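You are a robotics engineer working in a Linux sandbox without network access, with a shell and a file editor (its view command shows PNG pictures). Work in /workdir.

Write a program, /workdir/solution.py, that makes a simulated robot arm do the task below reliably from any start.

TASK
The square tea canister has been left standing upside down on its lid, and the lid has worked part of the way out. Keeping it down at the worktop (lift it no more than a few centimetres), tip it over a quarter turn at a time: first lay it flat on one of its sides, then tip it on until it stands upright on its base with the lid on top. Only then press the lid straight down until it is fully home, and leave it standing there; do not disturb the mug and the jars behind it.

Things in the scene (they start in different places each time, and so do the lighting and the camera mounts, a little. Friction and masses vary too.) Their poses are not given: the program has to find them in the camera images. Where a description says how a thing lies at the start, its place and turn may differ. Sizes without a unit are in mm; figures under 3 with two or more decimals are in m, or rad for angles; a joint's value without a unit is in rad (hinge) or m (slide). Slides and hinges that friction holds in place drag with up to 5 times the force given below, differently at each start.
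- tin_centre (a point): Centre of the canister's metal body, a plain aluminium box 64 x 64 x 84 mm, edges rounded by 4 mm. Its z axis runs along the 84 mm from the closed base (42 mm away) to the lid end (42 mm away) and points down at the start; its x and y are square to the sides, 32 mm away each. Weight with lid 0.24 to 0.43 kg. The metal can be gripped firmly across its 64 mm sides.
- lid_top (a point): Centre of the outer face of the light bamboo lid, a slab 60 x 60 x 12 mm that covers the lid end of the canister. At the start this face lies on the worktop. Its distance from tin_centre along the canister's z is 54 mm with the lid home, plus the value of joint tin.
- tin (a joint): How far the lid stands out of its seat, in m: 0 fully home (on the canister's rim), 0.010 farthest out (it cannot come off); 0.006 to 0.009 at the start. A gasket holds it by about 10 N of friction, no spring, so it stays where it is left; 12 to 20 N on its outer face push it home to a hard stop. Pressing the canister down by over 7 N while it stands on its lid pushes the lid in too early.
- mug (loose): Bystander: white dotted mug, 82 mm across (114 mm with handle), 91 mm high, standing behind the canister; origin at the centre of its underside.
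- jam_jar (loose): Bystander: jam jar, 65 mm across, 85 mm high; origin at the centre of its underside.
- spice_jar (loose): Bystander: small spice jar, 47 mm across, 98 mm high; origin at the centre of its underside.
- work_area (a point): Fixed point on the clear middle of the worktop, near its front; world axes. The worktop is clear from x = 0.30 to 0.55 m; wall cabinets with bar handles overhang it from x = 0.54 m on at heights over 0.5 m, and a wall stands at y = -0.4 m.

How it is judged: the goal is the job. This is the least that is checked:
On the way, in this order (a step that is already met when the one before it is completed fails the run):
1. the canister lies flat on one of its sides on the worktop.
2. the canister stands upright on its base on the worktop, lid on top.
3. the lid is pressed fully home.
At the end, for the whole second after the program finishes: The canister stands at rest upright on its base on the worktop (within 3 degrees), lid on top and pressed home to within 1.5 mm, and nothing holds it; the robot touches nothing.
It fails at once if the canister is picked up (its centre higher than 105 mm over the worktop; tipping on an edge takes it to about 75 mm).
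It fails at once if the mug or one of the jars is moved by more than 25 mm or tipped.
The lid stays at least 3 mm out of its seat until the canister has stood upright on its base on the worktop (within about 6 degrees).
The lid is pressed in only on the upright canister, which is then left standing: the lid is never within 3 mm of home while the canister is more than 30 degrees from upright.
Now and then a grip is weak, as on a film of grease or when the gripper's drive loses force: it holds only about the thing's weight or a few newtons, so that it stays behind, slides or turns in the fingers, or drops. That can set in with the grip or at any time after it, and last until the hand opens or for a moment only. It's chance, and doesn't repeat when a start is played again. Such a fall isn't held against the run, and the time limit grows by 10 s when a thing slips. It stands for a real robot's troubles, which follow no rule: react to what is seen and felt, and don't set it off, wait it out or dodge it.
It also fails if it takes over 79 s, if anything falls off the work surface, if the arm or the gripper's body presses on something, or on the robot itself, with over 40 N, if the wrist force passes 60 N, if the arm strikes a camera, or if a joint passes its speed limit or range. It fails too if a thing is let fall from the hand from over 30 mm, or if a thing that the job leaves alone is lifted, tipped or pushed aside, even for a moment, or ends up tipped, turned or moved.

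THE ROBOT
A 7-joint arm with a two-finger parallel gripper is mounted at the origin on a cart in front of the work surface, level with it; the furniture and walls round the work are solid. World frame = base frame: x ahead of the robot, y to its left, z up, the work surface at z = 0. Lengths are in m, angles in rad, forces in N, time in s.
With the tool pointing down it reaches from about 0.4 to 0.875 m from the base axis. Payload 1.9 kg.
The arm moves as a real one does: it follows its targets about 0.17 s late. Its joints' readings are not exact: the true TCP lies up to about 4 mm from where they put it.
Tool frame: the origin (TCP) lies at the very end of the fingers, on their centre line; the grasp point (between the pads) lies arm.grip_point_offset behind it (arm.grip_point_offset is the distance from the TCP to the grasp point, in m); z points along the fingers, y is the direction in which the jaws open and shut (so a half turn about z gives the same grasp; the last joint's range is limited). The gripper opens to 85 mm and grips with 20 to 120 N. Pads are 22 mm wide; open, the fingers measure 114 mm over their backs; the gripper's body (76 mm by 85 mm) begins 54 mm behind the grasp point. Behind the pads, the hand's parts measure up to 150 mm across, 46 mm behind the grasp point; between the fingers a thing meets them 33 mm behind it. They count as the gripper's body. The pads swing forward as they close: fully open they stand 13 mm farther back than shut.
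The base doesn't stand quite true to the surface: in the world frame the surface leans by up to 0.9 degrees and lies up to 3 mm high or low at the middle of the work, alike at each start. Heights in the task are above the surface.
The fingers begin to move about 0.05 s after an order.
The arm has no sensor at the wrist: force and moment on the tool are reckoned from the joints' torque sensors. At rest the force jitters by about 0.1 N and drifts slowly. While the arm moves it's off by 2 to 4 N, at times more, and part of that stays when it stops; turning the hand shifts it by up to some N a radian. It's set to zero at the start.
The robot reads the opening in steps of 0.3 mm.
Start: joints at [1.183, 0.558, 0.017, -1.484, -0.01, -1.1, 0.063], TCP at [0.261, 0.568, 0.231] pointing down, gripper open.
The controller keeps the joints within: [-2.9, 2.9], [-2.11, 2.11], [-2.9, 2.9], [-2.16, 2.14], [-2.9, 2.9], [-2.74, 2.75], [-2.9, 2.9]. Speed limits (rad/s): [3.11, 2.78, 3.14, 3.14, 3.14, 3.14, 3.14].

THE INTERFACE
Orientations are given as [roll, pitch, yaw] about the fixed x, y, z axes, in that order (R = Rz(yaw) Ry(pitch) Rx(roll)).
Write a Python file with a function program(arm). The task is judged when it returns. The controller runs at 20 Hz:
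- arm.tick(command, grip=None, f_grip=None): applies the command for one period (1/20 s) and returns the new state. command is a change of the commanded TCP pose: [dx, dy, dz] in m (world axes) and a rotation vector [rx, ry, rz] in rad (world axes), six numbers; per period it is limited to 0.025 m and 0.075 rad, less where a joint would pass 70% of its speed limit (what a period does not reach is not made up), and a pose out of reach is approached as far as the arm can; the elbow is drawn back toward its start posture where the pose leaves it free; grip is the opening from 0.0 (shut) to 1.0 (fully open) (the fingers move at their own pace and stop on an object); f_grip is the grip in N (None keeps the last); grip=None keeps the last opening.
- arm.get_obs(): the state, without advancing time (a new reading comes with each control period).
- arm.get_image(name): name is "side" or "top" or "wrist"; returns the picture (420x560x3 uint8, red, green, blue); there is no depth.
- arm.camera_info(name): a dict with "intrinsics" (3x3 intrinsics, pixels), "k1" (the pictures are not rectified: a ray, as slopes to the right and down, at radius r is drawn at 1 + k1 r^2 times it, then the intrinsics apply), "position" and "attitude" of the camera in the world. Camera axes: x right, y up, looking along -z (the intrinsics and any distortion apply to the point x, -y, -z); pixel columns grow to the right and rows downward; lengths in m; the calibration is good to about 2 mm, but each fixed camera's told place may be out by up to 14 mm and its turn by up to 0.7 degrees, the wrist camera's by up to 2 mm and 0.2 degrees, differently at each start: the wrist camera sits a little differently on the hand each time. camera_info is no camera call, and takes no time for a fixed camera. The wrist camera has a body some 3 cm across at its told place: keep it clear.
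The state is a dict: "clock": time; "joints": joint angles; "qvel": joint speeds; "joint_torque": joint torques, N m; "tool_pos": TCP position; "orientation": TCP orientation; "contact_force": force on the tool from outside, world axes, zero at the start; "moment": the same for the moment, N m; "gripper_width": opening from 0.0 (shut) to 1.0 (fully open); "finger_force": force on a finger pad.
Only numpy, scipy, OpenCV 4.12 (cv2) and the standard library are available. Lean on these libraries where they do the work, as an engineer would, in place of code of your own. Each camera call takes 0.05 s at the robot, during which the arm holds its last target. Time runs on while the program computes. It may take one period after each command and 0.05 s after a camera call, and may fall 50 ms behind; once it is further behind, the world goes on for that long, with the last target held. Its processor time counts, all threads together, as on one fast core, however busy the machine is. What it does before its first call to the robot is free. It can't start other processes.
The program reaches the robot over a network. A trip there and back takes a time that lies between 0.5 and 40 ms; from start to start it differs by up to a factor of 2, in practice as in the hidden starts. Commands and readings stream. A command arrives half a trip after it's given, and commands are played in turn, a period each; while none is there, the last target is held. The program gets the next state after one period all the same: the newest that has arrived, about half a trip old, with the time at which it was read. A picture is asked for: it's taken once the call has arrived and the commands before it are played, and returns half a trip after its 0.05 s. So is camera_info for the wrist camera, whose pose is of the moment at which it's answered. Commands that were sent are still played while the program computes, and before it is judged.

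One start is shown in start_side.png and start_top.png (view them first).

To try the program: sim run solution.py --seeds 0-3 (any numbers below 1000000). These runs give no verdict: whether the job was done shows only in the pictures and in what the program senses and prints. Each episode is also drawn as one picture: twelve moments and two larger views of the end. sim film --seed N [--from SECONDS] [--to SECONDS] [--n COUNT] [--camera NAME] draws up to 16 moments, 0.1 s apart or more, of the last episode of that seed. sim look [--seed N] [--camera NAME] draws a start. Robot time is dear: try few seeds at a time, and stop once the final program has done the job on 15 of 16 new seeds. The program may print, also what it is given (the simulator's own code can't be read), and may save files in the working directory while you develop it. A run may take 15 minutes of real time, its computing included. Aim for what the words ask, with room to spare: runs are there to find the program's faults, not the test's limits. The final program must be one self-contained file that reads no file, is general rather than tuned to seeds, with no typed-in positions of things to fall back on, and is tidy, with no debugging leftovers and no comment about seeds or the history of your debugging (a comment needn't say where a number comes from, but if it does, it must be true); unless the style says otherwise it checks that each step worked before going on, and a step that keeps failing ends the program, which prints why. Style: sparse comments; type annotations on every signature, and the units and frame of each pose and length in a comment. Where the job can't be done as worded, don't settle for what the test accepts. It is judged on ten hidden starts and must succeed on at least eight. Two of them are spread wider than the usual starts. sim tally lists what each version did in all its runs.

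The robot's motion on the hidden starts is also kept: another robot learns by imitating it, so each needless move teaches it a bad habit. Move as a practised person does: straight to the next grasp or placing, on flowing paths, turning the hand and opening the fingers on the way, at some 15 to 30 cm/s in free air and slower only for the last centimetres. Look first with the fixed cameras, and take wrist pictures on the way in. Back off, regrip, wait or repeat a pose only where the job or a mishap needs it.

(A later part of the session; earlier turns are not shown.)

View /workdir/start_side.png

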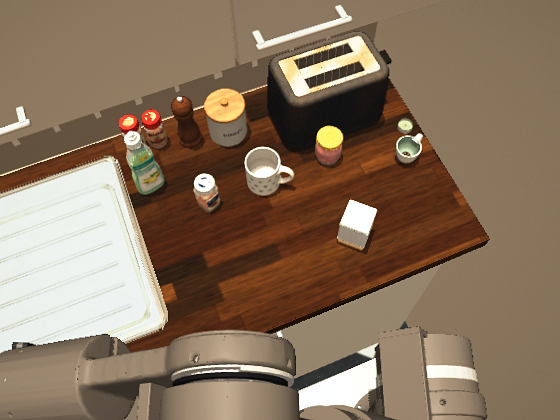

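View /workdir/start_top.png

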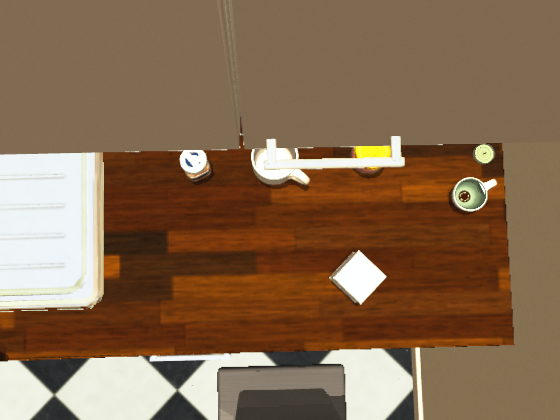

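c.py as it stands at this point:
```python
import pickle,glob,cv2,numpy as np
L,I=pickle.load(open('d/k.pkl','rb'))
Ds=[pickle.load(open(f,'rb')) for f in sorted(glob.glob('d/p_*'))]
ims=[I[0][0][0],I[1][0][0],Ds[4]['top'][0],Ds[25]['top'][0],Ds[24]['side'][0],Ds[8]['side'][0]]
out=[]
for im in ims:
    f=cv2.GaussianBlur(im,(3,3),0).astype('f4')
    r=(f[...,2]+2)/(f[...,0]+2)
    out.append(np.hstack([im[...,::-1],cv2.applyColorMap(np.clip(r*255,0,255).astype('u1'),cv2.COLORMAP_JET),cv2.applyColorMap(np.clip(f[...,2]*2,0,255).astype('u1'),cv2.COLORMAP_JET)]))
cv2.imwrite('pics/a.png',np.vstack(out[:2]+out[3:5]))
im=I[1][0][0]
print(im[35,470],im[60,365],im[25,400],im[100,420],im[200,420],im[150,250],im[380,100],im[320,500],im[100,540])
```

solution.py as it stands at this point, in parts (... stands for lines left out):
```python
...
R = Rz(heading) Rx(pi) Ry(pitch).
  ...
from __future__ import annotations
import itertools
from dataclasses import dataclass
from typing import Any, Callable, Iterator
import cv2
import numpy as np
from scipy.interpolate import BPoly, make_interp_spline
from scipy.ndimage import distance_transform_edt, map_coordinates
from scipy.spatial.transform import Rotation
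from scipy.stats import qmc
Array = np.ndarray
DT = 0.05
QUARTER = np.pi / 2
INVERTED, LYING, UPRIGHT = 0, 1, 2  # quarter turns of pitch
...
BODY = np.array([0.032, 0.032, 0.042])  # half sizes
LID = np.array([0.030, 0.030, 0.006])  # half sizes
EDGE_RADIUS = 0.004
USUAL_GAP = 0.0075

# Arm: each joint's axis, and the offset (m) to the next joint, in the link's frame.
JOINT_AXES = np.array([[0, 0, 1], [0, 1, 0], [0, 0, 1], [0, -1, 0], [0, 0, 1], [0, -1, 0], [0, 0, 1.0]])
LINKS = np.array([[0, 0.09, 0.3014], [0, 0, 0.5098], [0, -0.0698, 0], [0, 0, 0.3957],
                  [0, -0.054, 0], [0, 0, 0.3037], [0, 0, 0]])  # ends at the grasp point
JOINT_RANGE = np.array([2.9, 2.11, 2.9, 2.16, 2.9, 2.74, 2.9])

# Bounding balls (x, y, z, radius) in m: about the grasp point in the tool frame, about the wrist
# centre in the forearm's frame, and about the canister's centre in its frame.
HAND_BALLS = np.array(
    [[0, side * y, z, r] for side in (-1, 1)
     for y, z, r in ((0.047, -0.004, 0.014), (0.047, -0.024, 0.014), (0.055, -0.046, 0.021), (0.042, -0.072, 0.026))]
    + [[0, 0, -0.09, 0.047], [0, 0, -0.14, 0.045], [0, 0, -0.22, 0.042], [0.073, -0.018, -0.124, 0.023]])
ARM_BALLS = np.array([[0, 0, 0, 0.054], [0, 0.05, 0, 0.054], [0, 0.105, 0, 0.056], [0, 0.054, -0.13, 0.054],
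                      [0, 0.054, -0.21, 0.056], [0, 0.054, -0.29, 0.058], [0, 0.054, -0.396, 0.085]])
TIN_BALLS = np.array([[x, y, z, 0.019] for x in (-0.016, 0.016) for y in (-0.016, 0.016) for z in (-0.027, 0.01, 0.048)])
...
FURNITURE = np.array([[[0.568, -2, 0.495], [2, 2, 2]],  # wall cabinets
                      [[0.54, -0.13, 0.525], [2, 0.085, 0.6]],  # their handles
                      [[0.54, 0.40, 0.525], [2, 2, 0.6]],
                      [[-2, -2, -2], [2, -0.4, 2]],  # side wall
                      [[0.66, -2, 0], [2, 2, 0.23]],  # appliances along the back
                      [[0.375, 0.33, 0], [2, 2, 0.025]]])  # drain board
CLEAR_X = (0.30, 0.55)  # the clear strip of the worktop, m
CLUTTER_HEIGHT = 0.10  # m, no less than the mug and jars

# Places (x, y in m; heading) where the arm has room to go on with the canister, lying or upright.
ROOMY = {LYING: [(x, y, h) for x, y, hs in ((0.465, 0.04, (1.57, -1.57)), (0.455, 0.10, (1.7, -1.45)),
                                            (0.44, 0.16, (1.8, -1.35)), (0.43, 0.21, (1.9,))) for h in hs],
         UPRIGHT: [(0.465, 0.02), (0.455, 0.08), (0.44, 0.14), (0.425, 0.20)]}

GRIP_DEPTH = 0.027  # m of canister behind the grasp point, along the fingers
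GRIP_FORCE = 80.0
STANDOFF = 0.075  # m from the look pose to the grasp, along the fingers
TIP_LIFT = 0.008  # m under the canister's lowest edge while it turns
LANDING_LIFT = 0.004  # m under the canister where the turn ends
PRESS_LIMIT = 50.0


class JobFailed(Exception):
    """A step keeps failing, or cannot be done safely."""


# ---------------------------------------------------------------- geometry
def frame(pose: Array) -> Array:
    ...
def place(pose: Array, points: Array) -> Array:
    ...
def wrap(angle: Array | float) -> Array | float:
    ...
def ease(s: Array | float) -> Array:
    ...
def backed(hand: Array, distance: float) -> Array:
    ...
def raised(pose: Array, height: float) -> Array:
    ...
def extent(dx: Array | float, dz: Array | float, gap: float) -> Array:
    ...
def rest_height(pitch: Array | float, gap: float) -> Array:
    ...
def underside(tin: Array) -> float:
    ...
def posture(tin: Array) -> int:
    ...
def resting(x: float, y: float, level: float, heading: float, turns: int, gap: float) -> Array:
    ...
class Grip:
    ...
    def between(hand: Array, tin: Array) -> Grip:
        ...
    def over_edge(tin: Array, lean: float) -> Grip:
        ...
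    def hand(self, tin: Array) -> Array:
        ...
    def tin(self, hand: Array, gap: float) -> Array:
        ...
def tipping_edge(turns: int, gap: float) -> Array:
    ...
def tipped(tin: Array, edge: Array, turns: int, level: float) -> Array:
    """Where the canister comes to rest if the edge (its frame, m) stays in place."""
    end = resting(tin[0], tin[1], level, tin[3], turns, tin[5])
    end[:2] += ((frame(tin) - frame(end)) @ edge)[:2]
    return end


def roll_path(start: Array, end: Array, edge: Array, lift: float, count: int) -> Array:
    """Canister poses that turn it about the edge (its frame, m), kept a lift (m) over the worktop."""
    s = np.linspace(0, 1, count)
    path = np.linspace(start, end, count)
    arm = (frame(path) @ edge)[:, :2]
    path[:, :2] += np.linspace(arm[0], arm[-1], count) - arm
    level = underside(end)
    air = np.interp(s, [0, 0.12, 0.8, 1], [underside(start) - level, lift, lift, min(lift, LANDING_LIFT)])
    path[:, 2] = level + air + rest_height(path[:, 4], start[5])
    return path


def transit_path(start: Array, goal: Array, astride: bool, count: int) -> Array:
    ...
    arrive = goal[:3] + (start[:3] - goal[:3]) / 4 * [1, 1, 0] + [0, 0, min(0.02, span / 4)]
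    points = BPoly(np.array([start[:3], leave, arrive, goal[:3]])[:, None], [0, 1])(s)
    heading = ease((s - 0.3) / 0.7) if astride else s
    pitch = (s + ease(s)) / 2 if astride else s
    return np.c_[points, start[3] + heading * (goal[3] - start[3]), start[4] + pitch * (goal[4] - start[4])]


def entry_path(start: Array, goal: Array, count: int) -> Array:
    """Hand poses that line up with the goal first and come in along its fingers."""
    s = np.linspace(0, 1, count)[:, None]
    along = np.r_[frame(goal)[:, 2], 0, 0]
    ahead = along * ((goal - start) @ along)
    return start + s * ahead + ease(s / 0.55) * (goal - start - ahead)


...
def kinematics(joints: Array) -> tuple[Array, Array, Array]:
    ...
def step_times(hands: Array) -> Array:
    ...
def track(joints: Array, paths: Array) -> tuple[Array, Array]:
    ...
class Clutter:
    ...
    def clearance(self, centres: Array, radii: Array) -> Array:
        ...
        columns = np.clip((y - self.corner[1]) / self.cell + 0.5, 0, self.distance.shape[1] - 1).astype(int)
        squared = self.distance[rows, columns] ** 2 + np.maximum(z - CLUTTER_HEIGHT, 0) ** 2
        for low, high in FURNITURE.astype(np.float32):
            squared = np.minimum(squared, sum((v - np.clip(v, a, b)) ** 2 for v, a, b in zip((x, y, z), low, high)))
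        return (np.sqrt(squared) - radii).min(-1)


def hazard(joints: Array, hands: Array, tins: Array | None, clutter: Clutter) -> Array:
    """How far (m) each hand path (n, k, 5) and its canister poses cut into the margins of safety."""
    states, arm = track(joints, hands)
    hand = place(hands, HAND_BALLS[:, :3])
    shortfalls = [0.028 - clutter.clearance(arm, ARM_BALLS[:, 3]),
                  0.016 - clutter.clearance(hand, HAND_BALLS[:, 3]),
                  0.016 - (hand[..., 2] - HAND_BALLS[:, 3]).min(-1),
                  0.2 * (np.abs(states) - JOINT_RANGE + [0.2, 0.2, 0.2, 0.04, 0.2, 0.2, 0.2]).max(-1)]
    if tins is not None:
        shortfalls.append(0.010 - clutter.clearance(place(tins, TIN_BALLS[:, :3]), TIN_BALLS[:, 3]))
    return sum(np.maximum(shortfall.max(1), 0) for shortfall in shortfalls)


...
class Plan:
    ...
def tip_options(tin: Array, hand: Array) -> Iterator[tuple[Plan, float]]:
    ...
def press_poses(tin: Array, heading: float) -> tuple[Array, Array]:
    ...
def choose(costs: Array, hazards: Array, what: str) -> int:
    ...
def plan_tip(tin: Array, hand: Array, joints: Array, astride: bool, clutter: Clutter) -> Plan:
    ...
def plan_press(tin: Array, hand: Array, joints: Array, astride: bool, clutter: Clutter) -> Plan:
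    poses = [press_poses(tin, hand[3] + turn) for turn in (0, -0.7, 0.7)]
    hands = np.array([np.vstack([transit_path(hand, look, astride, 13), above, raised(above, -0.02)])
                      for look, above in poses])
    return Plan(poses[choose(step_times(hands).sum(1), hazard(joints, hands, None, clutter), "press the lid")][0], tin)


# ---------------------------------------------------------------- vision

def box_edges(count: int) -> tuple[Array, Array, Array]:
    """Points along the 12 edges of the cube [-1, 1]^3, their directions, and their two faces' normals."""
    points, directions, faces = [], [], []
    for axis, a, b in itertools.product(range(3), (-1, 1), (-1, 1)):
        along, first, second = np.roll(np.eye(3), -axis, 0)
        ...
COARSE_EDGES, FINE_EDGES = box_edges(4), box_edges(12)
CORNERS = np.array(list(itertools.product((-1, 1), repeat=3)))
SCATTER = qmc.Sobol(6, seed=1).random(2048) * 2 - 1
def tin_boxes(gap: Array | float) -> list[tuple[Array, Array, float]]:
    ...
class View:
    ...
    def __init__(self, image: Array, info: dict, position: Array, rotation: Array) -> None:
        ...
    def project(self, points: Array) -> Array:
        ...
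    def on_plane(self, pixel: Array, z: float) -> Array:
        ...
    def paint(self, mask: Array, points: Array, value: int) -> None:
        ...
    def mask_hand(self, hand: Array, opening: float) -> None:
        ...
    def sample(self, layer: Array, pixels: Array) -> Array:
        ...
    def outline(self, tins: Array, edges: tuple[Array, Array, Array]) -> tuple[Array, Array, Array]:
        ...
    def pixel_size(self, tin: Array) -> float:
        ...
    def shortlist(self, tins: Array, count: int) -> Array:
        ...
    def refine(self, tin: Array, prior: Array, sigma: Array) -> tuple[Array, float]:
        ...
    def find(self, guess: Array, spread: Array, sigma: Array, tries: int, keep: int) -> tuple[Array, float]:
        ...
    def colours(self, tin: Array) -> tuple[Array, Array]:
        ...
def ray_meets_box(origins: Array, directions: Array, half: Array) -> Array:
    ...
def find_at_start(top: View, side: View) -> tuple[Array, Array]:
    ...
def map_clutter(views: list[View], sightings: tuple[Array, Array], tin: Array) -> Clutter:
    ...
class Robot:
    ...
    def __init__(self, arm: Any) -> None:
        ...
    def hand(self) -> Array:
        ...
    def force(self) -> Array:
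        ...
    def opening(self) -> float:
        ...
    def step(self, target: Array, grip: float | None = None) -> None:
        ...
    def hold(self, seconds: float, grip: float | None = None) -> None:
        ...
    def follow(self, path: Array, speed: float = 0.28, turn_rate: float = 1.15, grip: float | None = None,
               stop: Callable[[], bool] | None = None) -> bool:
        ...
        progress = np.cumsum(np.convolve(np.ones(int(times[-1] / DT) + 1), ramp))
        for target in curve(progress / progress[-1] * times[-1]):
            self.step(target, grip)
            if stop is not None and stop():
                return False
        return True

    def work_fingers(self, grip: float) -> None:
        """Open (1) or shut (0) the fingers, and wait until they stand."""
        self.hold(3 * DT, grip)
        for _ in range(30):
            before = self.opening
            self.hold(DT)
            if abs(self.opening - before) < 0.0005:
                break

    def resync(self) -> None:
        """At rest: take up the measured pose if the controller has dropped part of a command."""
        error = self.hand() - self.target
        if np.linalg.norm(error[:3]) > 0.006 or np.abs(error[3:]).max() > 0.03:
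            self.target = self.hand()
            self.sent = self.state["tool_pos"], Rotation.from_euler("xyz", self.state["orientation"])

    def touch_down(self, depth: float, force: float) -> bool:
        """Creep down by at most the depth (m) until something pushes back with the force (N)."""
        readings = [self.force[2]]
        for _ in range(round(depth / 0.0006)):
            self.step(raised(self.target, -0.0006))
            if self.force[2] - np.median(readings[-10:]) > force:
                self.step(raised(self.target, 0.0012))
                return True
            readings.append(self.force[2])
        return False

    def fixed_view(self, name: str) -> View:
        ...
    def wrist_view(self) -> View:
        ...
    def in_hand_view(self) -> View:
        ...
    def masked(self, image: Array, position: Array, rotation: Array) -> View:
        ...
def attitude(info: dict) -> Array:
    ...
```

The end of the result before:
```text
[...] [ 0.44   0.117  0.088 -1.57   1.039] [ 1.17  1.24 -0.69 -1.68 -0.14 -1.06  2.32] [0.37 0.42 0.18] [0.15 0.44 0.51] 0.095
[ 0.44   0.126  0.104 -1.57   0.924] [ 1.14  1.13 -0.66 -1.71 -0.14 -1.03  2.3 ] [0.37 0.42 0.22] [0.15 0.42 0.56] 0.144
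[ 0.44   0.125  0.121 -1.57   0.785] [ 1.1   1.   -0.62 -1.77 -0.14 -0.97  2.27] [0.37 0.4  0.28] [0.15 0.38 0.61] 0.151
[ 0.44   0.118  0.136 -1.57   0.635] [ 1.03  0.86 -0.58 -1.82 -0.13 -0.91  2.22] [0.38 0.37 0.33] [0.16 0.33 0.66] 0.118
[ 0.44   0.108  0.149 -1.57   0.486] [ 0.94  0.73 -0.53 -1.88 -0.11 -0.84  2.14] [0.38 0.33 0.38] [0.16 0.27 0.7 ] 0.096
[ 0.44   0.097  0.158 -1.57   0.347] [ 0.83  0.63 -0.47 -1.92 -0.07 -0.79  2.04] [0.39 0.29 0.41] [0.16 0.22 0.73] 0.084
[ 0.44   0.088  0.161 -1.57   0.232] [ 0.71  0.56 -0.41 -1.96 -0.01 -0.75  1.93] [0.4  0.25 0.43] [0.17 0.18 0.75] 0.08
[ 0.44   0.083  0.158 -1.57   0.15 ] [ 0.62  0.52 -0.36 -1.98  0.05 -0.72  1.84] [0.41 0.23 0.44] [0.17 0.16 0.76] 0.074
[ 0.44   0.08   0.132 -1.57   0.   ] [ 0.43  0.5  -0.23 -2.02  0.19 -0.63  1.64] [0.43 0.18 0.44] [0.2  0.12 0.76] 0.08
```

```bash
cd /workdir; python3 - <<'E'
s=open('solution.py').read()
a=s.index('# Places (x, y');b=s.index('GRIP_DEPTH =')
s=s[:a]+'''# Places (x, y in m, heading) on the clear strip where the arm has room to work on the canister.
ROOMY = np.array([[0.44, 0.03, -1.65], [0.44, 0.09, -1.57], [0.44, 0.15, -1.5], [0.43, 0.21, -1.4],
                  [0.465, 0.17, 1.8], [0.45, 0.23, 1.9]])

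'''+s[b:]
a=s.index('def roll_path');b=s.index('def entry_path')
s=s[:a]+'''def roll_path(start: Array, end: Array, edge: Array, lift: float, haste: float, count: int) -> Array:
    """Canister poses that turn it about the edge (its frame, m), kept a lift (m) over the worktop.

    With a haste above 1 the edge makes most of its way across the worktop early in the turn.
    """
    s = np.linspace(0, 1, count)
    path = np.linspace(start, end, count)
    way = 1 - (1 - s) ** haste
    path[:, 3] = start[3] + way * (end[3] - start[3])
    reach = (frame(path) @ edge)[:, :2]
    first, last = start[:2] + reach[0], end[:2] + reach[-1]
    path[:, :2] = first + way[:, None] * (last - first) - reach
    level = underside(end)
    air = np.interp(s, [0, 0.1, 0.8, 1], [underside(start) - level, lift, lift, min(lift, LANDING_LIFT)])
    path[:, 2] = level + air + rest_height(path[:, 4], start[5])
    return path


def transit_path(start: Array, goal: Array, astride: bool, count: int) -> Array:
    """Hand poses through free air.

    Fingers astride the canister are drawn off it before they swing. Otherwise the hand sinks and leans
    before it reaches forward, which takes the wrist in under the cabinets.
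    """
    s = np.linspace(0, 1, count)
    way = goal - start
    if astride:
        handles = backed(start, 0.08)[:3], goal[:3] - way[:3] * [0.25, 0.25, 0] + [0, 0, 0.015]
        heading, pitch = ease((s - 0.3) / 0.7), (s + ease(s)) / 2
    else:
        handles = start[:3] + way[:3] * [0.25, 0.33, 0.5], goal[:3] - way[:3] * [0.4, 0.3, 0.1]
        heading, pitch = s, s * (3 - s) / 2
    points = BPoly(np.array([start[:3], *handles, goal[:3]])[:, None], [0, 1])(s)
    return np.c_[points, start[3] + heading * way[3], start[4] + pitch * way[4]]


'''+s[b:]
a=s.index('def hazard');b=s.index('# ---------------------------------------------------------------- vision')
s=s[:a]+'''def hazard(joints: Array, hands: Array, clutter: Clutter) -> Array:
    """How far (m) each pose of the hand paths (n, k, 5) cuts into the margins of safety."""
    states, arm = track(joints, hands)
    hand = place(hands, HAND_BALLS[:, :3])
    return np.maximum([0.028 - clutter.clearance(arm, ARM_BALLS[:, 3]),
                       0.016 - clutter.clearance(hand, HAND_BALLS[:, 3]),
                       0.016 - (hand[..., 2] - HAND_BALLS[:, 3]).min(-1),
                       0.15 * (np.abs(states) - JOINT_RANGE + JOINT_MARGIN).max(-1)], 0).sum(0)


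def tin_hazard(tins: Array, clutter: Clutter) -> Array:
    """How far (m) each canister path (n, k, 6) cuts into its margin of safety, beyond where it starts."""
    clearance = clutter.clearance(place(tins, TIN_BALLS[:, :3]), TIN_BALLS[:, 3])
    return np.minimum(clearance[:, 0], 0.015) - np.minimum(clearance.min(1), 0.015)


@dataclass
class Tip:
    start: Array  # canister pose, headed toward the side that the hand comes from
    end: Array  # canister pose
    lean: float  # of the hand at the grasp
    haste: float = 1.0

    @property
    def grip(self) -> Grip:
        return Grip.over_edge(self.start, self.lean)

    @property
    def look(self) -> Array:
        """Hand pose for the wrist picture."""
        return backed(self.grip.hand(self.start), STANDOFF)

    def tins(self, count: int) -> Array:
        edge = tipping_edge(posture(self.start), self.start[5])
        return roll_path(self.start, self.end, edge, TIP_LIFT, self.haste, count)

    def hands(self, hand: Array, astride: bool) -> Array:
        """A sketch of the hand's way from its pose to the release."""
        held = self.grip.hand(self.tins(9))
        return np.vstack([transit_path(hand, self.look, astride, 7 if astride else 12), (self.look + held[0]) / 2, held])


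def tip_options(tin: Array) -> Iterator[tuple[Tip, float]]:
    """Ways to tip the canister a quarter turn, each with how awkward it is (in s)."""
    turns, level = posture(tin), underside(tin)
    sides, leans = (range(-4, 5), (0.7, 0.5, 0.3)) if turns == INVERTED else ((-4, 0, 4), (0.45, 0.3, 0.58))
    for side in sides:
        start = tin + [0, 0, 0, side * QUARTER, 0, 0]
        if not -2.9 < start[3] < 3.3:
            continue
        natural = tipped(start, tipping_edge(turns, tin[5]), turns + 1, level)
        places = [spot for spot in ROOMY if abs(spot[2] - start[3]) < 1.9]
        if turns == LYING:
            places += [(start + share * (natural - start))[[0, 1, 3]] for share in (0, 0.5, 1)]
        for (x, y, heading), lean, haste in itertools.product(places, leans, (1.0, 2.5)):
            end = resting(x, y, level, heading, turns + 1, tin[5])
            awkward = 5 * np.linalg.norm(end[:2] - natural[:2]) + abs(heading - start[3]) + 3 * abs(lean - leans[0])
            yield Tip(start, end, lean, haste), awkward + 0.2 * haste


def press_poses(tin: Array, heading: float) -> tuple[Array, Array]:
    """Hand poses for the look at the upright canister, and with the shut fingers just over its lid."""
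    top = tin[2] + BODY[2] + 2 * LID[2] + tin[5]
    above = np.array([tin[0], tin[1], top + 0.027, heading, 0])
    return backed(above + [0, 0, 0.006, 0, 0.15], 0.02), above


def press_sketch(tin: Array, heading: float, hand: Array, astride: bool) -> Array:
    """A sketch of the hand's way from its pose to the end of the press."""
    look, above = press_poses(tin, heading)
    return np.vstack([transit_path(hand, look, astride, 7), raised(above, -0.02)])


def sequel(tin: Array, hand: Array) -> Array:
    """A sketch of the hand's way through the rest of the job, once it has let go of the canister."""
    if posture(tin) == UPRIGHT:
        return press_sketch(tin, hand[3], hand, True)
    upright = resting(tin[0], tin[1], underside(tin), tin[3], UPRIGHT, tin[5])
    hands = Tip(tin, upright, 0.45).hands(hand, True)
    return np.vstack([hands, sequel(upright, hands[-1])])


def choose(costs: Array, hazards: Array, what: str) -> int:
    best = int(np.argmin(costs + 400 * hazards + 1e3 * (hazards > WORST_HAZARD)))
    if hazards[best] > WORST_HAZARD:
        raise JobFailed(f"there is no room to {what}")
    return best


def plan_tip(tin: Array, hand: Array, joints: Array, astride: bool, clutter: Clutter) -> Tip:
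    tips, awkward = zip(*tip_options(tin))
    now = np.array([tip.hands(hand, astride) for tip in tips])
    later = np.array([sequel(tip.end, hands[-1]) for tip, hands in zip(tips, now)])
    risk_now, risk_later = np.split(hazard(joints, np.hstack([now, later]), clutter), [now.shape[1]], 1)
    costs = awkward + step_times(now).sum(1) + 200 * risk_later.max(1)
    hazards = risk_now[:, 1:].max(1) + tin_hazard(np.array([tip.tins(9) for tip in tips]), clutter)
    return tips[choose(costs, hazards, "tip the canister")]


def plan_press(tin: Array, hand: Array, joints: Array, astride: bool, clutter: Clutter) -> float:
    """The hand's heading for the press."""
    headings = hand[3] + np.array([0, -0.7, 0.7])
    hands = np.array([press_sketch(tin, heading, hand, astride) for heading in headings])
    return headings[choose(step_times(hands).sum(1), hazard(joints, hands, clutter)[:, 1:].max(1), "press the lid")]


'''+s[b:]
s=s.replace("2.74, 2.9])\n","2.74, 2.9])\nJOINT_MARGIN = np.array([0.2, 0.2, 0.2, 0.04, 0.2, 0.2, 0.2])\n").replace("PRESS_LIMIT = 50.0","PRESS_LIMIT = 50.0\nWORST_HAZARD = 0.018  # m that a plan may cut into the margins of safety")
open('solution.py','w').write(s)
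E
cat > t6.py <<'E'
import pickle,numpy as np,time,sys
import solution as s
from solution import *
from multiprocessing import Pool
np.set_printoptions(precision=3,suppress=True,linewidth=170)
q0=np.array([1.183,0.558,0.017,-1.484,-0.01,-1.1,0.063]);h0=np.array([.2608,.5676,.2304+.0187,1.14,0])
S=pickle.load(open('d/S.pkl','rb'))
def run(a):
    tin,cl=a;t=time.process_time();H=[]
    def ch(c,h,w):
        b=int(np.argmin(c+400*h+1e3*(h>WORST_HAZARD)));H.append(int(h[b]*1000));return b
    s.choose=ch
    p=plan_tip(tin,h0,q0,False,cl);t1=time.process_time();hs=p.hands(h0,False);q=track(q0,hs[None])[0][0,-1]
    p2=plan_tip(p.end,hs[-1],q,True,cl);t2=time.process_time();hs=p2.hands(hs[-1],True);q=track(q,hs[None])[0][0,-1]
    h=plan_press(p2.end,hs[-1],q,True,cl)
    return max(H),f'{tin[[0,1,3]]} | {p.start[3]:.2f} {p.lean} {p.haste} {p.end[[0,1,3]]} | {p2.lean} {p2.haste} {p2.end[[0,1,3]]} | {h-hs[-1,3]:.1f} {H} {t1-t:.2f} {t2-t1:.2f}'
rng=np.random.default_rng(0);W=[]
while len(W)<120:
    tin=resting(rng.uniform(.37,.54),rng.uniform(-.1,.285),0,rng.uniform(-.8,.8),0,.008);cl=S[rng.integers(32)][1]
    if cl.clearance(place(tin,TIN_BALLS[:,:3]),TIN_BALLS[:,3])>.012:W.append((tin,cl))
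with Pool(4) as P:
    for r in P.map(run,S):print(r[1])
    R=P.map(run,W);print(np.histogram([r[0] for r in R],[0,1,5,10,18,999])[0])
    for r in R:
        if r[0]>=10:print(r[1])
E
OMP_NUM_THREADS=1 OPENBLAS_NUM_THREADS=1 python3 t6.py
```

```text
[ 0.442  0.123 -0.046] | 1.53 0.7 2.5 [0.45 0.23 1.9 ] | 0.58 1.0 [0.45 0.23 1.9 ] | 0.0 [0, 0, 5] 0.35 0.12
[ 0.48   0.052 -0.417] | 1.15 0.7 2.5 [0.45 0.23 1.9 ] | 0.58 1.0 [0.45 0.23 1.9 ] | 0.0 [0, 0, 4] 0.31 0.12
[ 0.537 -0.055 -0.153] | 1.42 0.7 1.0 [0.45 0.23 1.9 ] | 0.58 1.0 [0.45 0.23 1.9 ] | 0.0 [13, 0, 3] 0.30 0.11
[0.472 0.045 0.504] | 2.08 0.5 1.0 [0.45 0.23 1.9 ] | 0.58 1.0 [0.465 0.17  1.8  ] | -0.7 [11, 8, 5] 0.28 0.11
[ 0.523  0.149 -0.5  ] | 1.07 0.7 1.0 [0.45 0.23 1.9 ] | 0.58 1.0 [0.45 0.23 1.9 ] | 0.0 [5, 0, 4] 0.35 0.13
[0.384 0.243 0.376] | 1.95 0.7 1.0 [0.45 0.23 1.9 ] | 0.45 1.0 [0.45 0.23 1.9 ] | 0.0 [0, 0, 6] 0.39 0.13
[ 0.433  0.278 -0.019] | 1.55 0.7 1.0 [0.45 0.23 1.9 ] | 0.45 1.0 [0.45 0.23 1.9 ] | 0.0 [0, 0, 6] 0.34 0.12
[ 0.501  0.115 -0.654] | -2.23 0.5 1.0 [ 0.44  0.15 -1.5 ] | 0.45 1.0 [ 0.435  0.224 -1.5  ] | 0.0 [0, 0, 0] 0.31 0.15
[ 0.433  0.068 -0.694] | 0.88 0.7 2.5 [0.45 0.23 1.9 ] | 0.58 1.0 [0.45 0.23 1.9 ] | 0.0 [0, 0, 3] 0.28 0.11
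[ 0.481  0.104 -0.053] | 1.52 0.7 1.0 [0.45 0.23 1.9 ] | 0.58 1.0 [0.45 0.23 1.9 ] | 0.0 [0, 0, 5] 0.29 0.07
[0.44  0.145 0.589] | 2.16 0.7 1.0 [0.45 0.23 1.9 ] | 0.45 1.0 [0.45 0.23 1.9 ] | 0.0 [8, 0, 6] 0.31 0.12
[ 0.42   0.084 -0.585] | 0.99 0.7 2.5 [0.45 0.23 1.9 ] | 0.58 1.0 [0.45 0.23 1.9 ] | 0.0 [0, 0, 4] 0.31 0.12
[ 0.466  0.22  -0.161] | 1.41 0.7 1.0 [0.45 0.23 1.9 ] | 0.58 1.0 [0.45 0.23 1.9 ] | -0.7 [0, 0, 4] 0.30 0.12
[ 0.496 -0.071 -0.086] | 1.48 0.5 1.0 [0.45 0.23 1.9 ] | 0.45 1.0 [0.45 0.23 1.9 ] | -0.7 [0, 0, 5] 0.31 0.12
[ 0.529  0.232 -0.108] | 1.46 0.5 1.0 [0.45 0.23 1.9 ] | 0.45 1.0 [0.45 0.23 1.9 ] | -0.7 [6, 0, 4] 0.29 0.10
[ 0.448  0.105 -0.435] | -2.01 0.5 1.0 [ 0.44  0.15 -1.5 ] | 0.45 1.0 [ 0.435  0.224 -1.5  ] | 0.0 [0, 0, 0] 0.28 0.08
[0.483 0.015 0.092] | 1.66 0.7 1.0 [0.45 0.23 1.9 ] | 0.58 1.0 [0.45 0.23 1.9 ] | 0.0 [0, 0, 5] 0.30 0.10
[ 0.496  0.078 -0.027] | 1.54 0.7 1.0 [0.45 0.23 1.9 ] | 0.58 1.0 [0.45 0.23 1.9 ] | 0.0 [0, 0, 5] 0.32 0.11
[0.441 0.074 0.126] | 1.70 0.7 2.5 [0.45 0.23 1.9 ] | 0.58 1.0 [0.45 0.23 1.9 ] | -0.7 [0, 0, 4] 0.18 0.07
[0.429 0.162 0.373] | 1.94 0.7 1.0 [0.45 0.23 1.9 ] | 0.45 1.0 [0.45 0.23 1.9 ] | 0.0 [0, 0, 6] 0.19 0.07
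[ 0.444 -0.037 -0.017] | 1.55 0.7 2.5 [0.45 0.23 1.9 ] | 0.58 1.0 [0.45 0.23 1.9 ] | 0.0 [0, 0, 4] 0.32 0.12
[0.483 0.09  0.638] | 2.21 0.5 2.5 [0.45 0.23 1.9 ] | 0.45 1.0 [0.45 0.23 1.9 ] | 0.0 [9, 1, 5] 0.32 0.11
[0.497 0.008 0.257] | 1.83 0.7 1.0 [0.45 0.23 1.9 ] | 0.58 1.0 [0.45 0.23 1.9 ] | -0.7 [0, 0, 4] 0.37 0.12
[ 0.479  0.114 -0.164] | 1.41 0.7 2.5 [0.45 0.23 1.9 ] | 0.58 1.0 [0.45 0.23 1.9 ] | 0.0 [0, 0, 5] 0.32 0.12
[ 0.418 -0.026  0.005] | -1.57 0.7 1.0 [ 0.44  0.09 -1.57] | 0.45 1.0 [ 0.44   0.164 -1.57 ] | 0.0 [10, 0, 0] 0.20 0.08
[ 0.484 -0.05  -0.24 ] | 1.33 0.5 2.5 [0.45 0.23 1.9 ] | 0.45 1.0 [0.45 0.23 1.9 ] | 0.0 [0, 0, 6] 0.17 0.07
[ 0.401  0.114 -0.213] | 1.36 0.7 2.5 [0.45 0.23 1.9 ] | 0.58 1.0 [0.45 0.23 1.9 ] | 0.0 [0, 0, 5] 0.28 0.11
[ 0.418  0.206 -0.217] | -1.79 0.5 1.0 [ 0.43  0.21 -1.4 ] | 0.45 1.0 [ 0.424  0.246 -1.4  ] | 0.0 [0, 0, 0] 0.28 0.14
[ 0.41   0.116 -0.579] | 0.99 0.7 2.5 [0.45 0.23 1.9 ] | 0.58 1.0 [0.45 0.23 1.9 ] | 0.0 [0, 0, 4] 0.32 0.12
[0.461 0.064 0.072] | 1.64 0.7 2.5 [0.45 0.23 1.9 ] | 0.58 1.0 [0.45 0.23 1.9 ] | 0.0 [0, 0, 5] 0.39 0.13
[0.501 0.147 0.389] | 1.96 0.7 1.0 [0.45 0.23 1.9 ] | 0.45 1.0 [0.45 0.23 1.9 ] | 0.0 [0, 0, 6] 0.33 0.12
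[ 0.491 -0.021  0.129] | 1.70 0.7 1.0 [0.45 0.23 1.9 ] | 0.58 1.0 [0.45 0.23 1.9 ] | 0.0 [0, 0, 5] 0.30 0.08
[13 27 64 14  2]
[ 0.535 -0.094  0.582] | -2.56 0.7 1.0 [ 0.44  0.03 -1.65] | 0.45 1.0 [ 0.446  0.104 -1.65 ] | 0.0 [11, 0, 0] 0.32 0.16
[ 0.533 -0.043  0.756] | 2.33 0.5 1.0 [0.465 0.17  1.8  ] | 0.45 1.0 [0.45 0.23 1.9 ] | 0.0 [17, 0, 6] 0.29 0.12
[0.462 0.07  0.69 ] | -2.45 0.5 2.5 [ 0.44  0.09 -1.57] | 0.45 1.0 [ 0.44   0.164 -1.57 ] | 0.0 [13, 0, 0] 0.31 0.15
[ 0.521 -0.013 -0.601] | -2.17 0.7 2.5 [ 0.44  0.03 -1.65] | 0.45 1.0 [ 0.446  0.104 -1.65 ] | 0.0 [24, 0, 0] 0.29 0.12
[ 0.432 -0.07   0.244] | -1.33 0.7 1.0 [ 0.44  0.03 -1.65] | 0.45 1.0 [ 0.446  0.104 -1.65 ] | 0.0 [17, 0, 0] 0.37 0.12
[0.423 0.004 0.581] | 0.58 0.5 2.5 [0.45 0.23 1.9 ] | 0.58 1.0 [0.45 0.23 1.9 ] | 0.0 [10, 2, 3] 0.24 0.10
[ 0.424 -0.03   0.608] | 0.61 0.5 2.5 [0.45 0.23 1.9 ] | 0.58 1.0 [0.45 0.23 1.9 ] | 0.0 [10, 0, 3] 0.22 0.10
[ 0.424 -0.028  0.276] | -1.29 0.7 1.0 [ 0.44  0.09 -1.57] | 0.45 1.0 [ 0.44   0.164 -1.57 ] | 0.0 [16, 0, 0] 0.32 0.09
[ 0.468 -0.024  0.493] | -2.65 0.5 1.0 [ 0.44  0.03 -1.65] | 0.45 1.0 [ 0.446  0.104 -1.65 ] | 0.0 [10, 1, 0] 0.23 0.12
[ 0.539  0.201 -0.023] | 1.55 0.5 1.0 [0.45 0.23 1.9 ] | 0.45 1.0 [0.45 0.23 1.9 ] | -0.7 [13, 0, 4] 0.33 0.13
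[ 0.374 -0.037  0.613] | -0.96 0.7 1.0 [ 0.44  0.03 -1.65] | 0.45 1.0 [ 0.446  0.104 -1.65 ] | 0.0 [14, 0, 0] 0.30 0.14
[ 0.527 -0.041  0.144] | 1.71 0.7 1.0 [0.45 0.23 1.9 ] | 0.58 1.0 [0.45 0.23 1.9 ] | 0.0 [12, 0, 5] 0.35 0.13
[0.393 0.02  0.345] | -1.23 0.7 1.0 [ 0.44  0.09 -1.57] | 0.45 1.0 [ 0.44   0.164 -1.57 ] | 0.0 [10, 0, 0] 0.35 0.16
[ 0.523  0.032 -0.418] | 1.15 0.7 1.0 [0.45 0.23 1.9 ] | 0.58 1.0 [0.45 0.23 1.9 ] | 0.0 [21, 0, 4] 0.30 0.12
[ 0.437 -0.022  0.701] | -2.44 0.5 1.0 [ 0.44  0.03 -1.65] | 0.45 1.0 [ 0.446  0.104 -1.65 ] | 0.0 [11, 0, 0] 0.26 0.12
[0.371 0.024 0.785] | -0.79 0.5 1.0 [ 0.44  0.09 -1.57] | 0.45 1.0 [ 0.44   0.164 -1.57 ] | 0.0 [17, 0, 0] 0.21 0.10
```

```bash
cd /workdir; cat >> solution.py <<'E'


# ---------------------------------------------------------------- the job

class Job:
    """Keeps the best knowledge of the canister's pose and does whatever that pose calls for next."""

    def __init__(self, arm: Any) -> None:
        self.robot = Robot(arm)
        views = [self.robot.fixed_view("top"), self.robot.fixed_view("side")]
        sightings = find_at_start(*views)
        self.tin = np.mean(sightings, 0)
        self.clutter = map_clutter(views, sightings, self.tin)
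        self.astride = False  # whether the fingers stand on both sides of the canister
        self.metal_tint: float | None = None  # blue over red, from the first wrist picture

    def run(self) -> None:
        for _ in range(ROUNDS):
            if posture(self.tin) != UPRIGHT:
                self.tip()
            elif self.press():
                return
        raise JobFailed(f"the job is not done after {ROUNDS} tries at its steps")

    def go_and_look(self, look: Array, expected: Array) -> bool:
        """Travel to the hand pose and find the canister from it; True if it is about as expected."""
        self.robot.follow(transit_path(self.robot.target, look, self.astride, 20), grip=1.0)
        self.astride = False
        view = self.robot.wrist_view()
        first = self.metal_tint is None
        spread = np.array([0.03, 0.03, 0, 0.06, 0, 0] if first else [0.012, 0.012, 0, 0.1, 0, 0])
        self.tin, support = view.find(expected, spread, RESTING_SIGMA, 256 if first else 64, 2)
        if first and support > GOOD_SUPPORT:
            self.metal_tint = float(np.median(view.colours(self.tin)[0]))
            self.clutter.corner = self.clutter.corner + (self.tin - expected)[:2]
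        if support > GOOD_SUPPORT and self.colour_match(view, self.tin) > 0.7:
            return True
        self.tin = self.search(view, expected)
        return False

    def colour_match(self, view: View, tin: Array) -> float:
        """How well (0 to 1) the body looks like metal and the lid does not."""
        metal, lid = view.colours(tin)
        border = 0.8 * (self.metal_tint or 0.88)
        return min([np.mean(fits) for fits in (metal > border, lid < border) if len(fits) > 1200], default=0.0)

    def search(self, view: View, near: Array) -> Array:
        """Find the canister in any posture, if need be from higher up."""
        for again in (False, True):
            if again:
                overview = np.r_[min(near[0], 0.43), near[1], 0.21, self.robot.target[3], 0.1]
                self.robot.follow(transit_path(self.robot.target, overview, False, 12))
                view = self.robot.wrist_view()
            fits = []
            for turns, symmetry in ((INVERTED, 4), (LYING, 1), (UPRIGHT, 4)):
                guess = resting(near[0], near[1], underside(near), near[3], turns, near[5])
                spread = np.array([0.08, 0.08, 0, np.pi / symmetry, 0, 0])
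                for start in view.shortlist(guess + SCATTER[:len(SCATTER) // symmetry] * spread, 12 // symmetry):
                    tin, support = view.refine(view.refine(start, start, RESTING_SIGMA)[0], start, RESTING_SIGMA)
                    fits.append((support * self.colour_match(view, tin), tin))
            score, tin = max(fits, key=lambda fit: fit[0])
            if score > 0.5:
                return tin
        raise JobFailed("the wrist camera does not show the canister")

    def tip(self) -> None:
        """One try at a quarter turn."""
        robot = self.robot
        tip = plan_tip(self.tin, robot.target, robot.state["joints"], self.astride, self.clutter)
        if not self.go_and_look(tip.look, tip.start):
            return
        level = underside(self.tin)
        tip.start, tip.end = self.tin, resting(*tip.end[:2], level, tip.end[3], posture(tip.end), self.tin[5])

        self.astride = True
        if not robot.follow(entry_path(robot.target, tip.grip.hand(tip.start), 12), 0.15, stop=robot.bump_guard(9.0)):
            print("The hand met something on its way in.")
            return
        robot.work_fingers(0.0)
        robot.resync()
        if abs(robot.opening - 2 * BODY[0]) < 0.005:
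            grip = Grip.between(robot.target, tip.start)
            grip.point[1] = 0
            tip.start = grip.tin(robot.target, self.tin[5])
            if robot.follow(grip.hand(tip.tins(24)), 0.2, 0.9, stop=self.slip_watch(grip)):
                robot.touch_down(LANDING_LIFT + 0.006, 4.5)
                self.tin = grip.tin(robot.hand(), self.tin[5])
            else:
                print("The canister slipped.")
                self.lay_down(grip, posture(tip.start), level)
        else:
            print("The fingers did not close on the canister's sides.")
        turns = posture(self.tin)
        self.tin = resting(*self.tin[:2], level, self.tin[3], turns, self.tin[5])
        robot.hold(3 * DT, 1.0)

    def slip_watch(self, grip: Grip) -> Callable[[], bool]:
        """A check for each period of a tip: has the canister moved in the fingers, or struck something?"""
        robot, ticks = self.robot, itertools.count(1)
        bumped = robot.bump_guard(12.0)

        def slipped() -> bool:
            if bumped() or abs(robot.opening - 2 * BODY[0]) > 0.006:
                return True
            if next(ticks) % 8:
                return False
            expected = grip.tin(robot.hand(), self.tin[5])
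            tin, support = robot.in_hand_view().refine(expected, expected, HELD_SIGMA)
            return support < 0.4 or abs(tin[4] - expected[4]) > 0.1 or np.linalg.norm(tin[:3] - expected[:3]) > 0.008

        return slipped

    def lay_down(self, grip: Grip, turns: int, level: float) -> None:
        """Roll a slipping canister on its edge onto the nearer face; level is the worktop's z (m)."""
        robot = self.robot
        edge = tipping_edge(turns, self.tin[5])
        for _ in range(3):
            robot.hold(4 * DT)
            robot.resync()
            hand = robot.hand()
            spread = np.array([0.03, 0.03, 0.02, 0, 0.9, 0])
            tin, support = robot.in_hand_view().find(grip.tin(hand, self.tin[5]), spread, HELD_SIGMA, 2048, 6)
            if support < 0.4:
                return
            self.tin, grip = tin, Grip.between(hand, tin)
            if abs(tin[4] - posture(tin) * QUARTER) < 0.08 and underside(tin) < level + 0.005:
                return
            tins = np.array([roll_path(tin, tipped(tin, edge, face, level), edge, 0.002, 1.0, 12)
                             for face in (turns, turns + 1)])
            hands = grip.hand(tins)
            hazards = hazard(robot.state["joints"], hands, self.clutter).max(1) + tin_hazard(tins, self.clutter)
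            best = np.argmin(step_times(hands).sum(1) + [0.6, 0] + 200 * hazards)
            robot.follow(hands[best], 0.1, 0.7, stop=robot.bump_guard(7.0))

    def press(self) -> bool:
        """One try at pressing the lid home; True once it is."""
        robot = self.robot
        heading = plan_press(self.tin, robot.target, robot.state["joints"], self.astride, self.clutter)
        if not self.go_and_look(press_poses(self.tin, heading)[0], self.tin):
            return False
        above = press_poses(self.tin, heading)[1]
        robot.follow(entry_path(robot.target, above, 10), 0.06, grip=0.0)
        robot.work_fingers(0.0)
        robot.touch_down(0.03, 30)
        robot.follow(np.linspace(robot.target, raised(above, 0.03), 6))
        return True


def program(arm: Any) -> None:
    try:
        Job(arm).run()
    except JobFailed as reason:
        print(f"Stopped: {reason}.")
E
python3 - <<'E'
s=open('solution.py').read()
s=s.replace("PRESS_LIMIT = 50.0\n","""PRESS_LIMIT = 50.0
ROUNDS = 9
GOOD_SUPPORT = 0.6  # share of the outline that a trusted fit finds
RESTING_SIGMA = np.array([0.02, 0.02, 0.003, 0.2, 1e-4, 0.001])  # how far a fit may move each number of a pose
HELD_SIGMA = np.array([0.005, 0.005, 0.005, 0.02, 0.15, 1e-4])
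""")
s=s.replace('''    def touch_down(''','''    def bump_guard(self, limit: float) -> Callable[[], bool]:
        """A check for each period: has the force jumped by the limit (N) from its recent level?"""
        readings = [self.force]

        def bumped() -> bool:
            readings.append(self.force)
            return np.linalg.norm(self.force - np.median(readings[-14:-1], 0)) > limit

        return bumped

    def touch_down(''')
open('solution.py','w').write(s)
E
cat > dev_tail.py <<'E'

import pickle as _pk, time as _tm, sys as _sys
_LOG=[];_FITS=[];_EV=[];_R=[None]
def _w(cls,name,fn):
    old=getattr(cls,name)
    def new(self,*a,**k):
        t=_R[0].state['clock'] if _R[0] else 0; c=_tm.process_time()
        r=old(self,*a,**k)
        if not (name=='refine' and _sys._getframe(1).f_code.co_name in('<genexpr>','search','find')): fn(self,r,a,t,_tm.process_time()-c)
        return r
    setattr(cls,name,new)
def _st(s,r,a,t,c): _R[0]=s;_LOG.append((dict(s.state),s.target.copy(),s.hand()))
_w(Robot,'step',_st)
def _fit(s,r,a,t,c):
    _FITS.append((t,dict(image=s.image,intrinsics=s.intrinsics,k1=s.k1,position=s.position,axes=s.axes,usable=s.usable),a[0],r))
    if t>0: print('  fit t=%.2f'%t,'sup %.2f'%r[1],'d',np.round((r[0]-a[0])*[1e3,1e3,1e3,57,57,1e3],1),'cpu %.3f'%c)
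_w(View,'find',_fit);_w(View,'refine',_fit)
for _n in ('follow','work_fingers','touch_down'): _w(Robot,_n,lambda s,r,a,t,c,n=_n:(_EV.append((n,t,s.state['clock'],r)),print(n,'%.2f-%.2f'%(t,s.state['clock']),r,np.round(s.target,3),'w %.1f'%(s.opening*1e3))))
_w(Job,'colour_match',lambda s,r,a,t,c:print('  colour %.2f tint %s'%(r,s.metal_tint),'level %.4f'%underside(a[1]),np.round(a[1],4)) if _sys._getframe(2).f_code.co_name!='search' else 0)
_w(Job,'search',lambda s,r,a,t,c:print('  SEARCH',np.round(r,3),c))
_prog=program
def program(arm):
    np.set_printoptions(suppress=True,linewidth=200)
    name='d/r_%d.pkl'%int(_tm.time()*1000%1e8);print(name)
    try:
        _prog(arm)
        _FITS.append((99,dict(image=arm.get_image('wrist')),None,None))
    finally: _pk.dump((_LOG,_FITS,_EV),open(name,'wb'))
E
cat > run.sh <<'E'
cat solution.py dev_tail.py $2 > dev.py; sim run dev.py --seeds $1
E
cat > show.py <<'E'
import sys,pickle,numpy as np,cv2
from solution import *
L,F,EV=pickle.load(open(sys.argv[1],'rb'))
def mkview(d):
    v=View(d['image'],d,d['position'],d['axes']*[1,-1,-1]);v.usable=d['usable'];return v
out=[]
for t,d,g,r in F:
    if t==0:continue
    im=d['image'][...,::-1].copy()
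    if r is not None:
        v=mkview(d);cv2.drawContours(im,cv2.findContours(1-v.usable,0,1)[0],-1,(255,0,0))
        p,n,s=v.outline(r[0][None],FINE_EDGES)
        for u in p[s]:cv2.circle(im,tuple(u.round().astype(int)),1,(0,255,0),-1)
        cv2.putText(im,'%.1f %.2f'%(t,r[1]),(5,25),0,.8,(0,255,255),2)
    out.append(cv2.resize(im,None,fx=.8,fy=.8,interpolation=cv2.INTER_AREA))
out=out[int(sys.argv[2]) if len(sys.argv)>2 else 0:][:20]
while len(out)%4:out.append(out[0]*0)
cv2.imwrite('pics/a.png',np.vstack([np.hstack(out[i:i+4]) for i in range(0,len(out),4)]))
E
cat > tr.py <<'E'
import sys,pickle,numpy as np
np.set_printoptions(suppress=True,linewidth=200)
L,F,EV=pickle.load(open(sys.argv[1],'rb'));a,b,k=float(sys.argv[2]),float(sys.argv[3]),int(sys.argv[4])
for s,t,h in [l for l in L if a<=l[0]['clock']<=b][::k]:
    print('%.2f'%s['clock'],'z %.1f cmd %.1f p %.2f'%(h[2]*1e3,t[2]*1e3,h[4]),'F',s['contact_force'].round(1),'w %.1f ff %.0f'%(s['gripper_width']*85,s['finger_force']),s['joints'].round(2))
E
sh run.sh 0
```

```text
seed 0: ran (32.49 s, 0.46 s of it while the program computed)
  peaks (forces smoothed over 0.04 s; joint_speed as a share of its limit): {'wrist_N': 51.75, 'joint_speed': 0.5}
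  printed:
    d/r_18118641.pkl
    follow 0.00-2.62 True [ 0.505  0.107  0.141  1.153 -0.7  ] w 85.1
      fit t=2.62 sup 1.00 d [  2.8 -11.3   1.7  -1.6  -0.   -0.2] cpu 0.056
      colour 0.86 tint 0.8205128205128205 level 0.0019 [ 0.483   0.0404  0.0632  1.1248 -0.      0.0073]
    follow 2.62-3.65 True [ 0.488  0.051  0.085  1.125 -0.7  ] w 85.1
    work_fingers 3.65-3.95 None [ 0.488  0.051  0.085  1.125 -0.7  ] w 62.8
    follow 3.95-4.35 False [ 0.475  0.084  0.093  1.236 -0.606] w 62.8
    The canister slipped.
      fit t=4.55 sup 1.00 d [ 0.9 -0.4 -0.2 -0.4 -1.9 -0. ] cpu 0.324
    follow 4.55-4.91 True [ 0.479  0.078  0.087  1.204 -0.666] w 62.8
      fit t=5.11 sup 1.00 d [-0.1 -0.1 -0.1 -0.4  0.1 -0. ] cpu 0.300
    follow 5.32-5.92 True [ 0.493  0.134  0.142  1.222 -0.7  ] w 85.1
      fit t=5.92 sup 0.98 d [ 1.5  6.1 -0.7 -1.3 -0.  -0.7] cpu 0.064
      colour 0.91 tint 0.8205128205128205 level 0.0019 [ 0.4735  0.0839  0.0624  1.1995 -0.      0.0066]
    follow 5.92-6.90 True [ 0.478  0.095  0.084  1.2   -0.7  ] w 85.1
    work_fingers 6.90-7.20 None [ 0.478  0.095  0.084  1.2   -0.7  ] w 62.6
      fit t=7.60 sup 0.95 d [ 0.1 -2.2 -0.7 -0.3 -4.1 -0. ] cpu 0.016
      fit t=8.06 sup 0.95 d [ 0.6 -1.7 -1.  -0.3 -4.5 -0. ] cpu 0.024
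      fit t=8.52 sup 0.98 d [ 0.7 -1.9 -2.4 -0.6 -3.5 -0. ] cpu 0.020
      fit t=8.98 sup 1.00 d [ 1.  -1.  -3.6 -0.4 -3.2 -0. ] cpu 0.020
      fit t=9.45 sup 1.00 d [ 0.6  0.5 -3.9 -0.5 -3.5 -0. ] cpu 0.024
      fit t=9.92 sup 0.69 d [ 0.1  2.4 -4.  -0.2 -4.1 -0. ] cpu 0.016
    follow 7.20-10.03 True [0.457 0.209 0.05  1.9   0.871] w 62.6
    touch_down 10.03-10.93 True [0.457 0.209 0.041 1.9   0.871] w 62.6
    follow 11.07-12.68 True [ 0.433  0.287  0.118  1.895 -0.45 ] w 85.1
      fit t=12.68 sup 0.98 d [ 1.4 -2.3 -3.1  0.2 -0.  -0.1] cpu 0.064
      colour 0.96 tint 0.8205128205128205 level -0.0013 [0.4537 0.2284 0.0307 1.8987 1.5708 0.0065]
    follow 12.68-13.71 True [ 0.445  0.253  0.047  1.899 -0.45 ] w 85.1
    work_fingers 13.71-14.01 None [ 0.445  0.253  0.047  1.899 -0.45 ] w 62.6
    follow 14.01-14.31 False [ 0.446  0.251  0.058  1.885 -0.359] w 62.3
    The canister slipped.
      fit t=14.51 sup 1.00 d [ 0.6 -0.4 -2.7 -0.2 -1.5 -0. ] cpu 0.304
    follow 14.51-14.88 True [ 0.45   0.25   0.053  1.88  -0.424] w 62.3
      fit t=15.07 sup 1.00 d [-0.  -0.  -0.  -0.1 -0.1 -0. ] cpu 0.304
    follow 15.29-15.79 True [ 0.441  0.28   0.115  1.874 -0.45 ] w 85.1
      fit t=15.79 sup 0.98 d [ 0.7  4.7  1.3 -1.5 -0.  -0.2] cpu 0.060
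      colour 0.98 tint 0.8205128205128205 level 0.0000 [0.4592 0.2283 0.032  1.8475 1.5708 0.0063]
    follow 15.79-16.77 True [ 0.452  0.254  0.048  1.847 -0.45 ] w 85.1
    work_fingers 16.77-17.07 None [ 0.452  0.254  0.048  1.847 -0.45 ] w 62.6
    follow 17.07-17.38 False [ 0.452  0.251  0.059  1.841 -0.358] w 62.3
    The canister slipped.
      fit t=17.57 sup 1.00 d [ 1.2 -3.4 -3.1 -0.4 -1.8 -0. ] cpu 0.268
    follow 17.79-18.29 True [ 0.448  0.279  0.116  1.833 -0.45 ] w 85.1
      fit t=18.29 sup 0.94 d [ 0.1  5.5 -1.4 -6.8 -0.   0. ] cpu 0.064
      colour 0.96 tint 0.8205128205128205 level -0.0014 [0.4637 0.2271 0.0306 1.7134 1.5708 0.0063]
    follow 18.29-19.32 True [ 0.46   0.253  0.047  1.713 -0.45 ] w 85.1
    work_fingers 19.32-19.62 None [ 0.46   0.253  0.047  1.713 -0.45 ] w 62.6
    follow 19.62-19.82 False [ 0.46   0.252  0.051  1.715 -0.418] w 62.6
    The canister slipped.
      fit t=20.02 sup 1.00 d [ 0.7 -1.6 -2.7 -0.1 -2.5 -0. ] cpu 0.464
    follow 20.34-20.84 True [ 0.459  0.283  0.115  1.709 -0.45 ] w 85.1
      fit t=20.84 sup 0.98 d [ 0.   1.8  1.2 -0.2 -0.  -0.1] cpu 0.056
      colour 0.97 tint 0.8205128205128205 level -0.0002 [0.4676 0.2261 0.0318 1.7051 1.5708 0.0062]
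    follow 20.84-21.82 True [ 0.464  0.252  0.048  1.705 -0.45 ] w 85.1
    work_fingers 21.82-22.12 None [ 0.464  0.252  0.048  1.705 -0.45 ] w 62.3
    follow 22.12-22.43 False [ 0.464  0.252  0.059  1.705 -0.358] w 62.3
    The canister slipped.
      fit t=22.62 sup 1.00 d [ 0.8 -3.2 -3.8 -0.2 -1.4 -0. ] cpu 0.392
    follow 23.01-23.51 True [ 0.465  0.279  0.116  1.698 -0.45 ] w 85.1
      fit t=23.51 sup 0.95 d [-1.4  9.6 -0.3 -6.6 -0.  -0. ] cpu 0.072
      colour 0.97 tint 0.8205128205128205 level -0.0005 [0.4711 0.2299 0.0315 1.5829 1.5708 0.0062]
    follow 23.51-24.49 True [ 0.471  0.256  0.048  1.583 -0.45 ] w 85.1
    work_fingers 24.49-24.79 None [ 0.471  0.256  0.048  1.583 -0.45 ] w 62.6
    follow 24.79-25.09 False [ 0.47   0.255  0.058  1.59  -0.358] w 62.3
    The canister slipped.
      fit t=25.29 sup 1.00 d [ 0.4 -3.7 -3.8 -0.3 -1.5 -0. ] cpu 0.296
    follow 25.51-26.11 True [ 0.475  0.292  0.113  1.576 -0.58 ] w 85.1
      fit t=26.11 sup 0.83 d [-0.2  7.4 -1.6 -4.9 -0.  -0. ] cpu 0.072
      colour 0.96 tint 0.8205128205128205 level -0.0021 [0.4749 0.23   0.0299 1.4911 1.5708 0.0062]
    follow 26.11-27.09 True [ 0.477  0.258  0.048  1.491 -0.58 ] w 85.1
    work_fingers 27.09-27.39 None [ 0.477  0.258  0.048  1.491 -0.58 ] w 62.3
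    follow 27.39-27.69 False [ 0.477  0.255  0.059  1.496 -0.488] w 62.3
    The canister slipped.
      fit t=27.89 sup 1.00 d [ 0.2 -2.1 -1.7 -0.1 -1.3 -0. ] cpu 0.308
    follow 27.89-28.21 True [ 0.481  0.254  0.053  1.487 -0.556] w 62.3
      fit t=28.41 sup 1.00 d [ 0.  -0.3  0.3 -0.  -0.3 -0. ] cpu 0.264
    follow 28.62-29.23 True [ 0.485  0.28   0.114  1.481 -0.45 ] w 85.1
      fit t=29.23 sup 1.00 d [ 1.3  4.4  0.9 -0.4 -0.  -0.1] cpu 0.072
      colour 0.99 tint 0.8205128205128205 level -0.0012 [0.4811 0.2256 0.0308 1.4741 1.5708 0.0062]
    follow 29.23-30.21 True [ 0.484  0.252  0.047  1.474 -0.45 ] w 85.1
    work_fingers 30.21-30.51 None [ 0.484  0.252  0.047  1.474 -0.45 ] w 62.6
    follow 30.51-30.71 False [ 0.482  0.252  0.051  1.482 -0.419] w 62.6
    The canister slipped.
      fit t=30.91 sup 1.00 d [-0.  -3.9 -2.6 -0.5 -1.1 -0. ] cpu 0.292
    Stopped: the job is not done after 9 tries at its steps.
seed 0 drawn, picture: /workdir/pics/film_35_0.png
1 run
```

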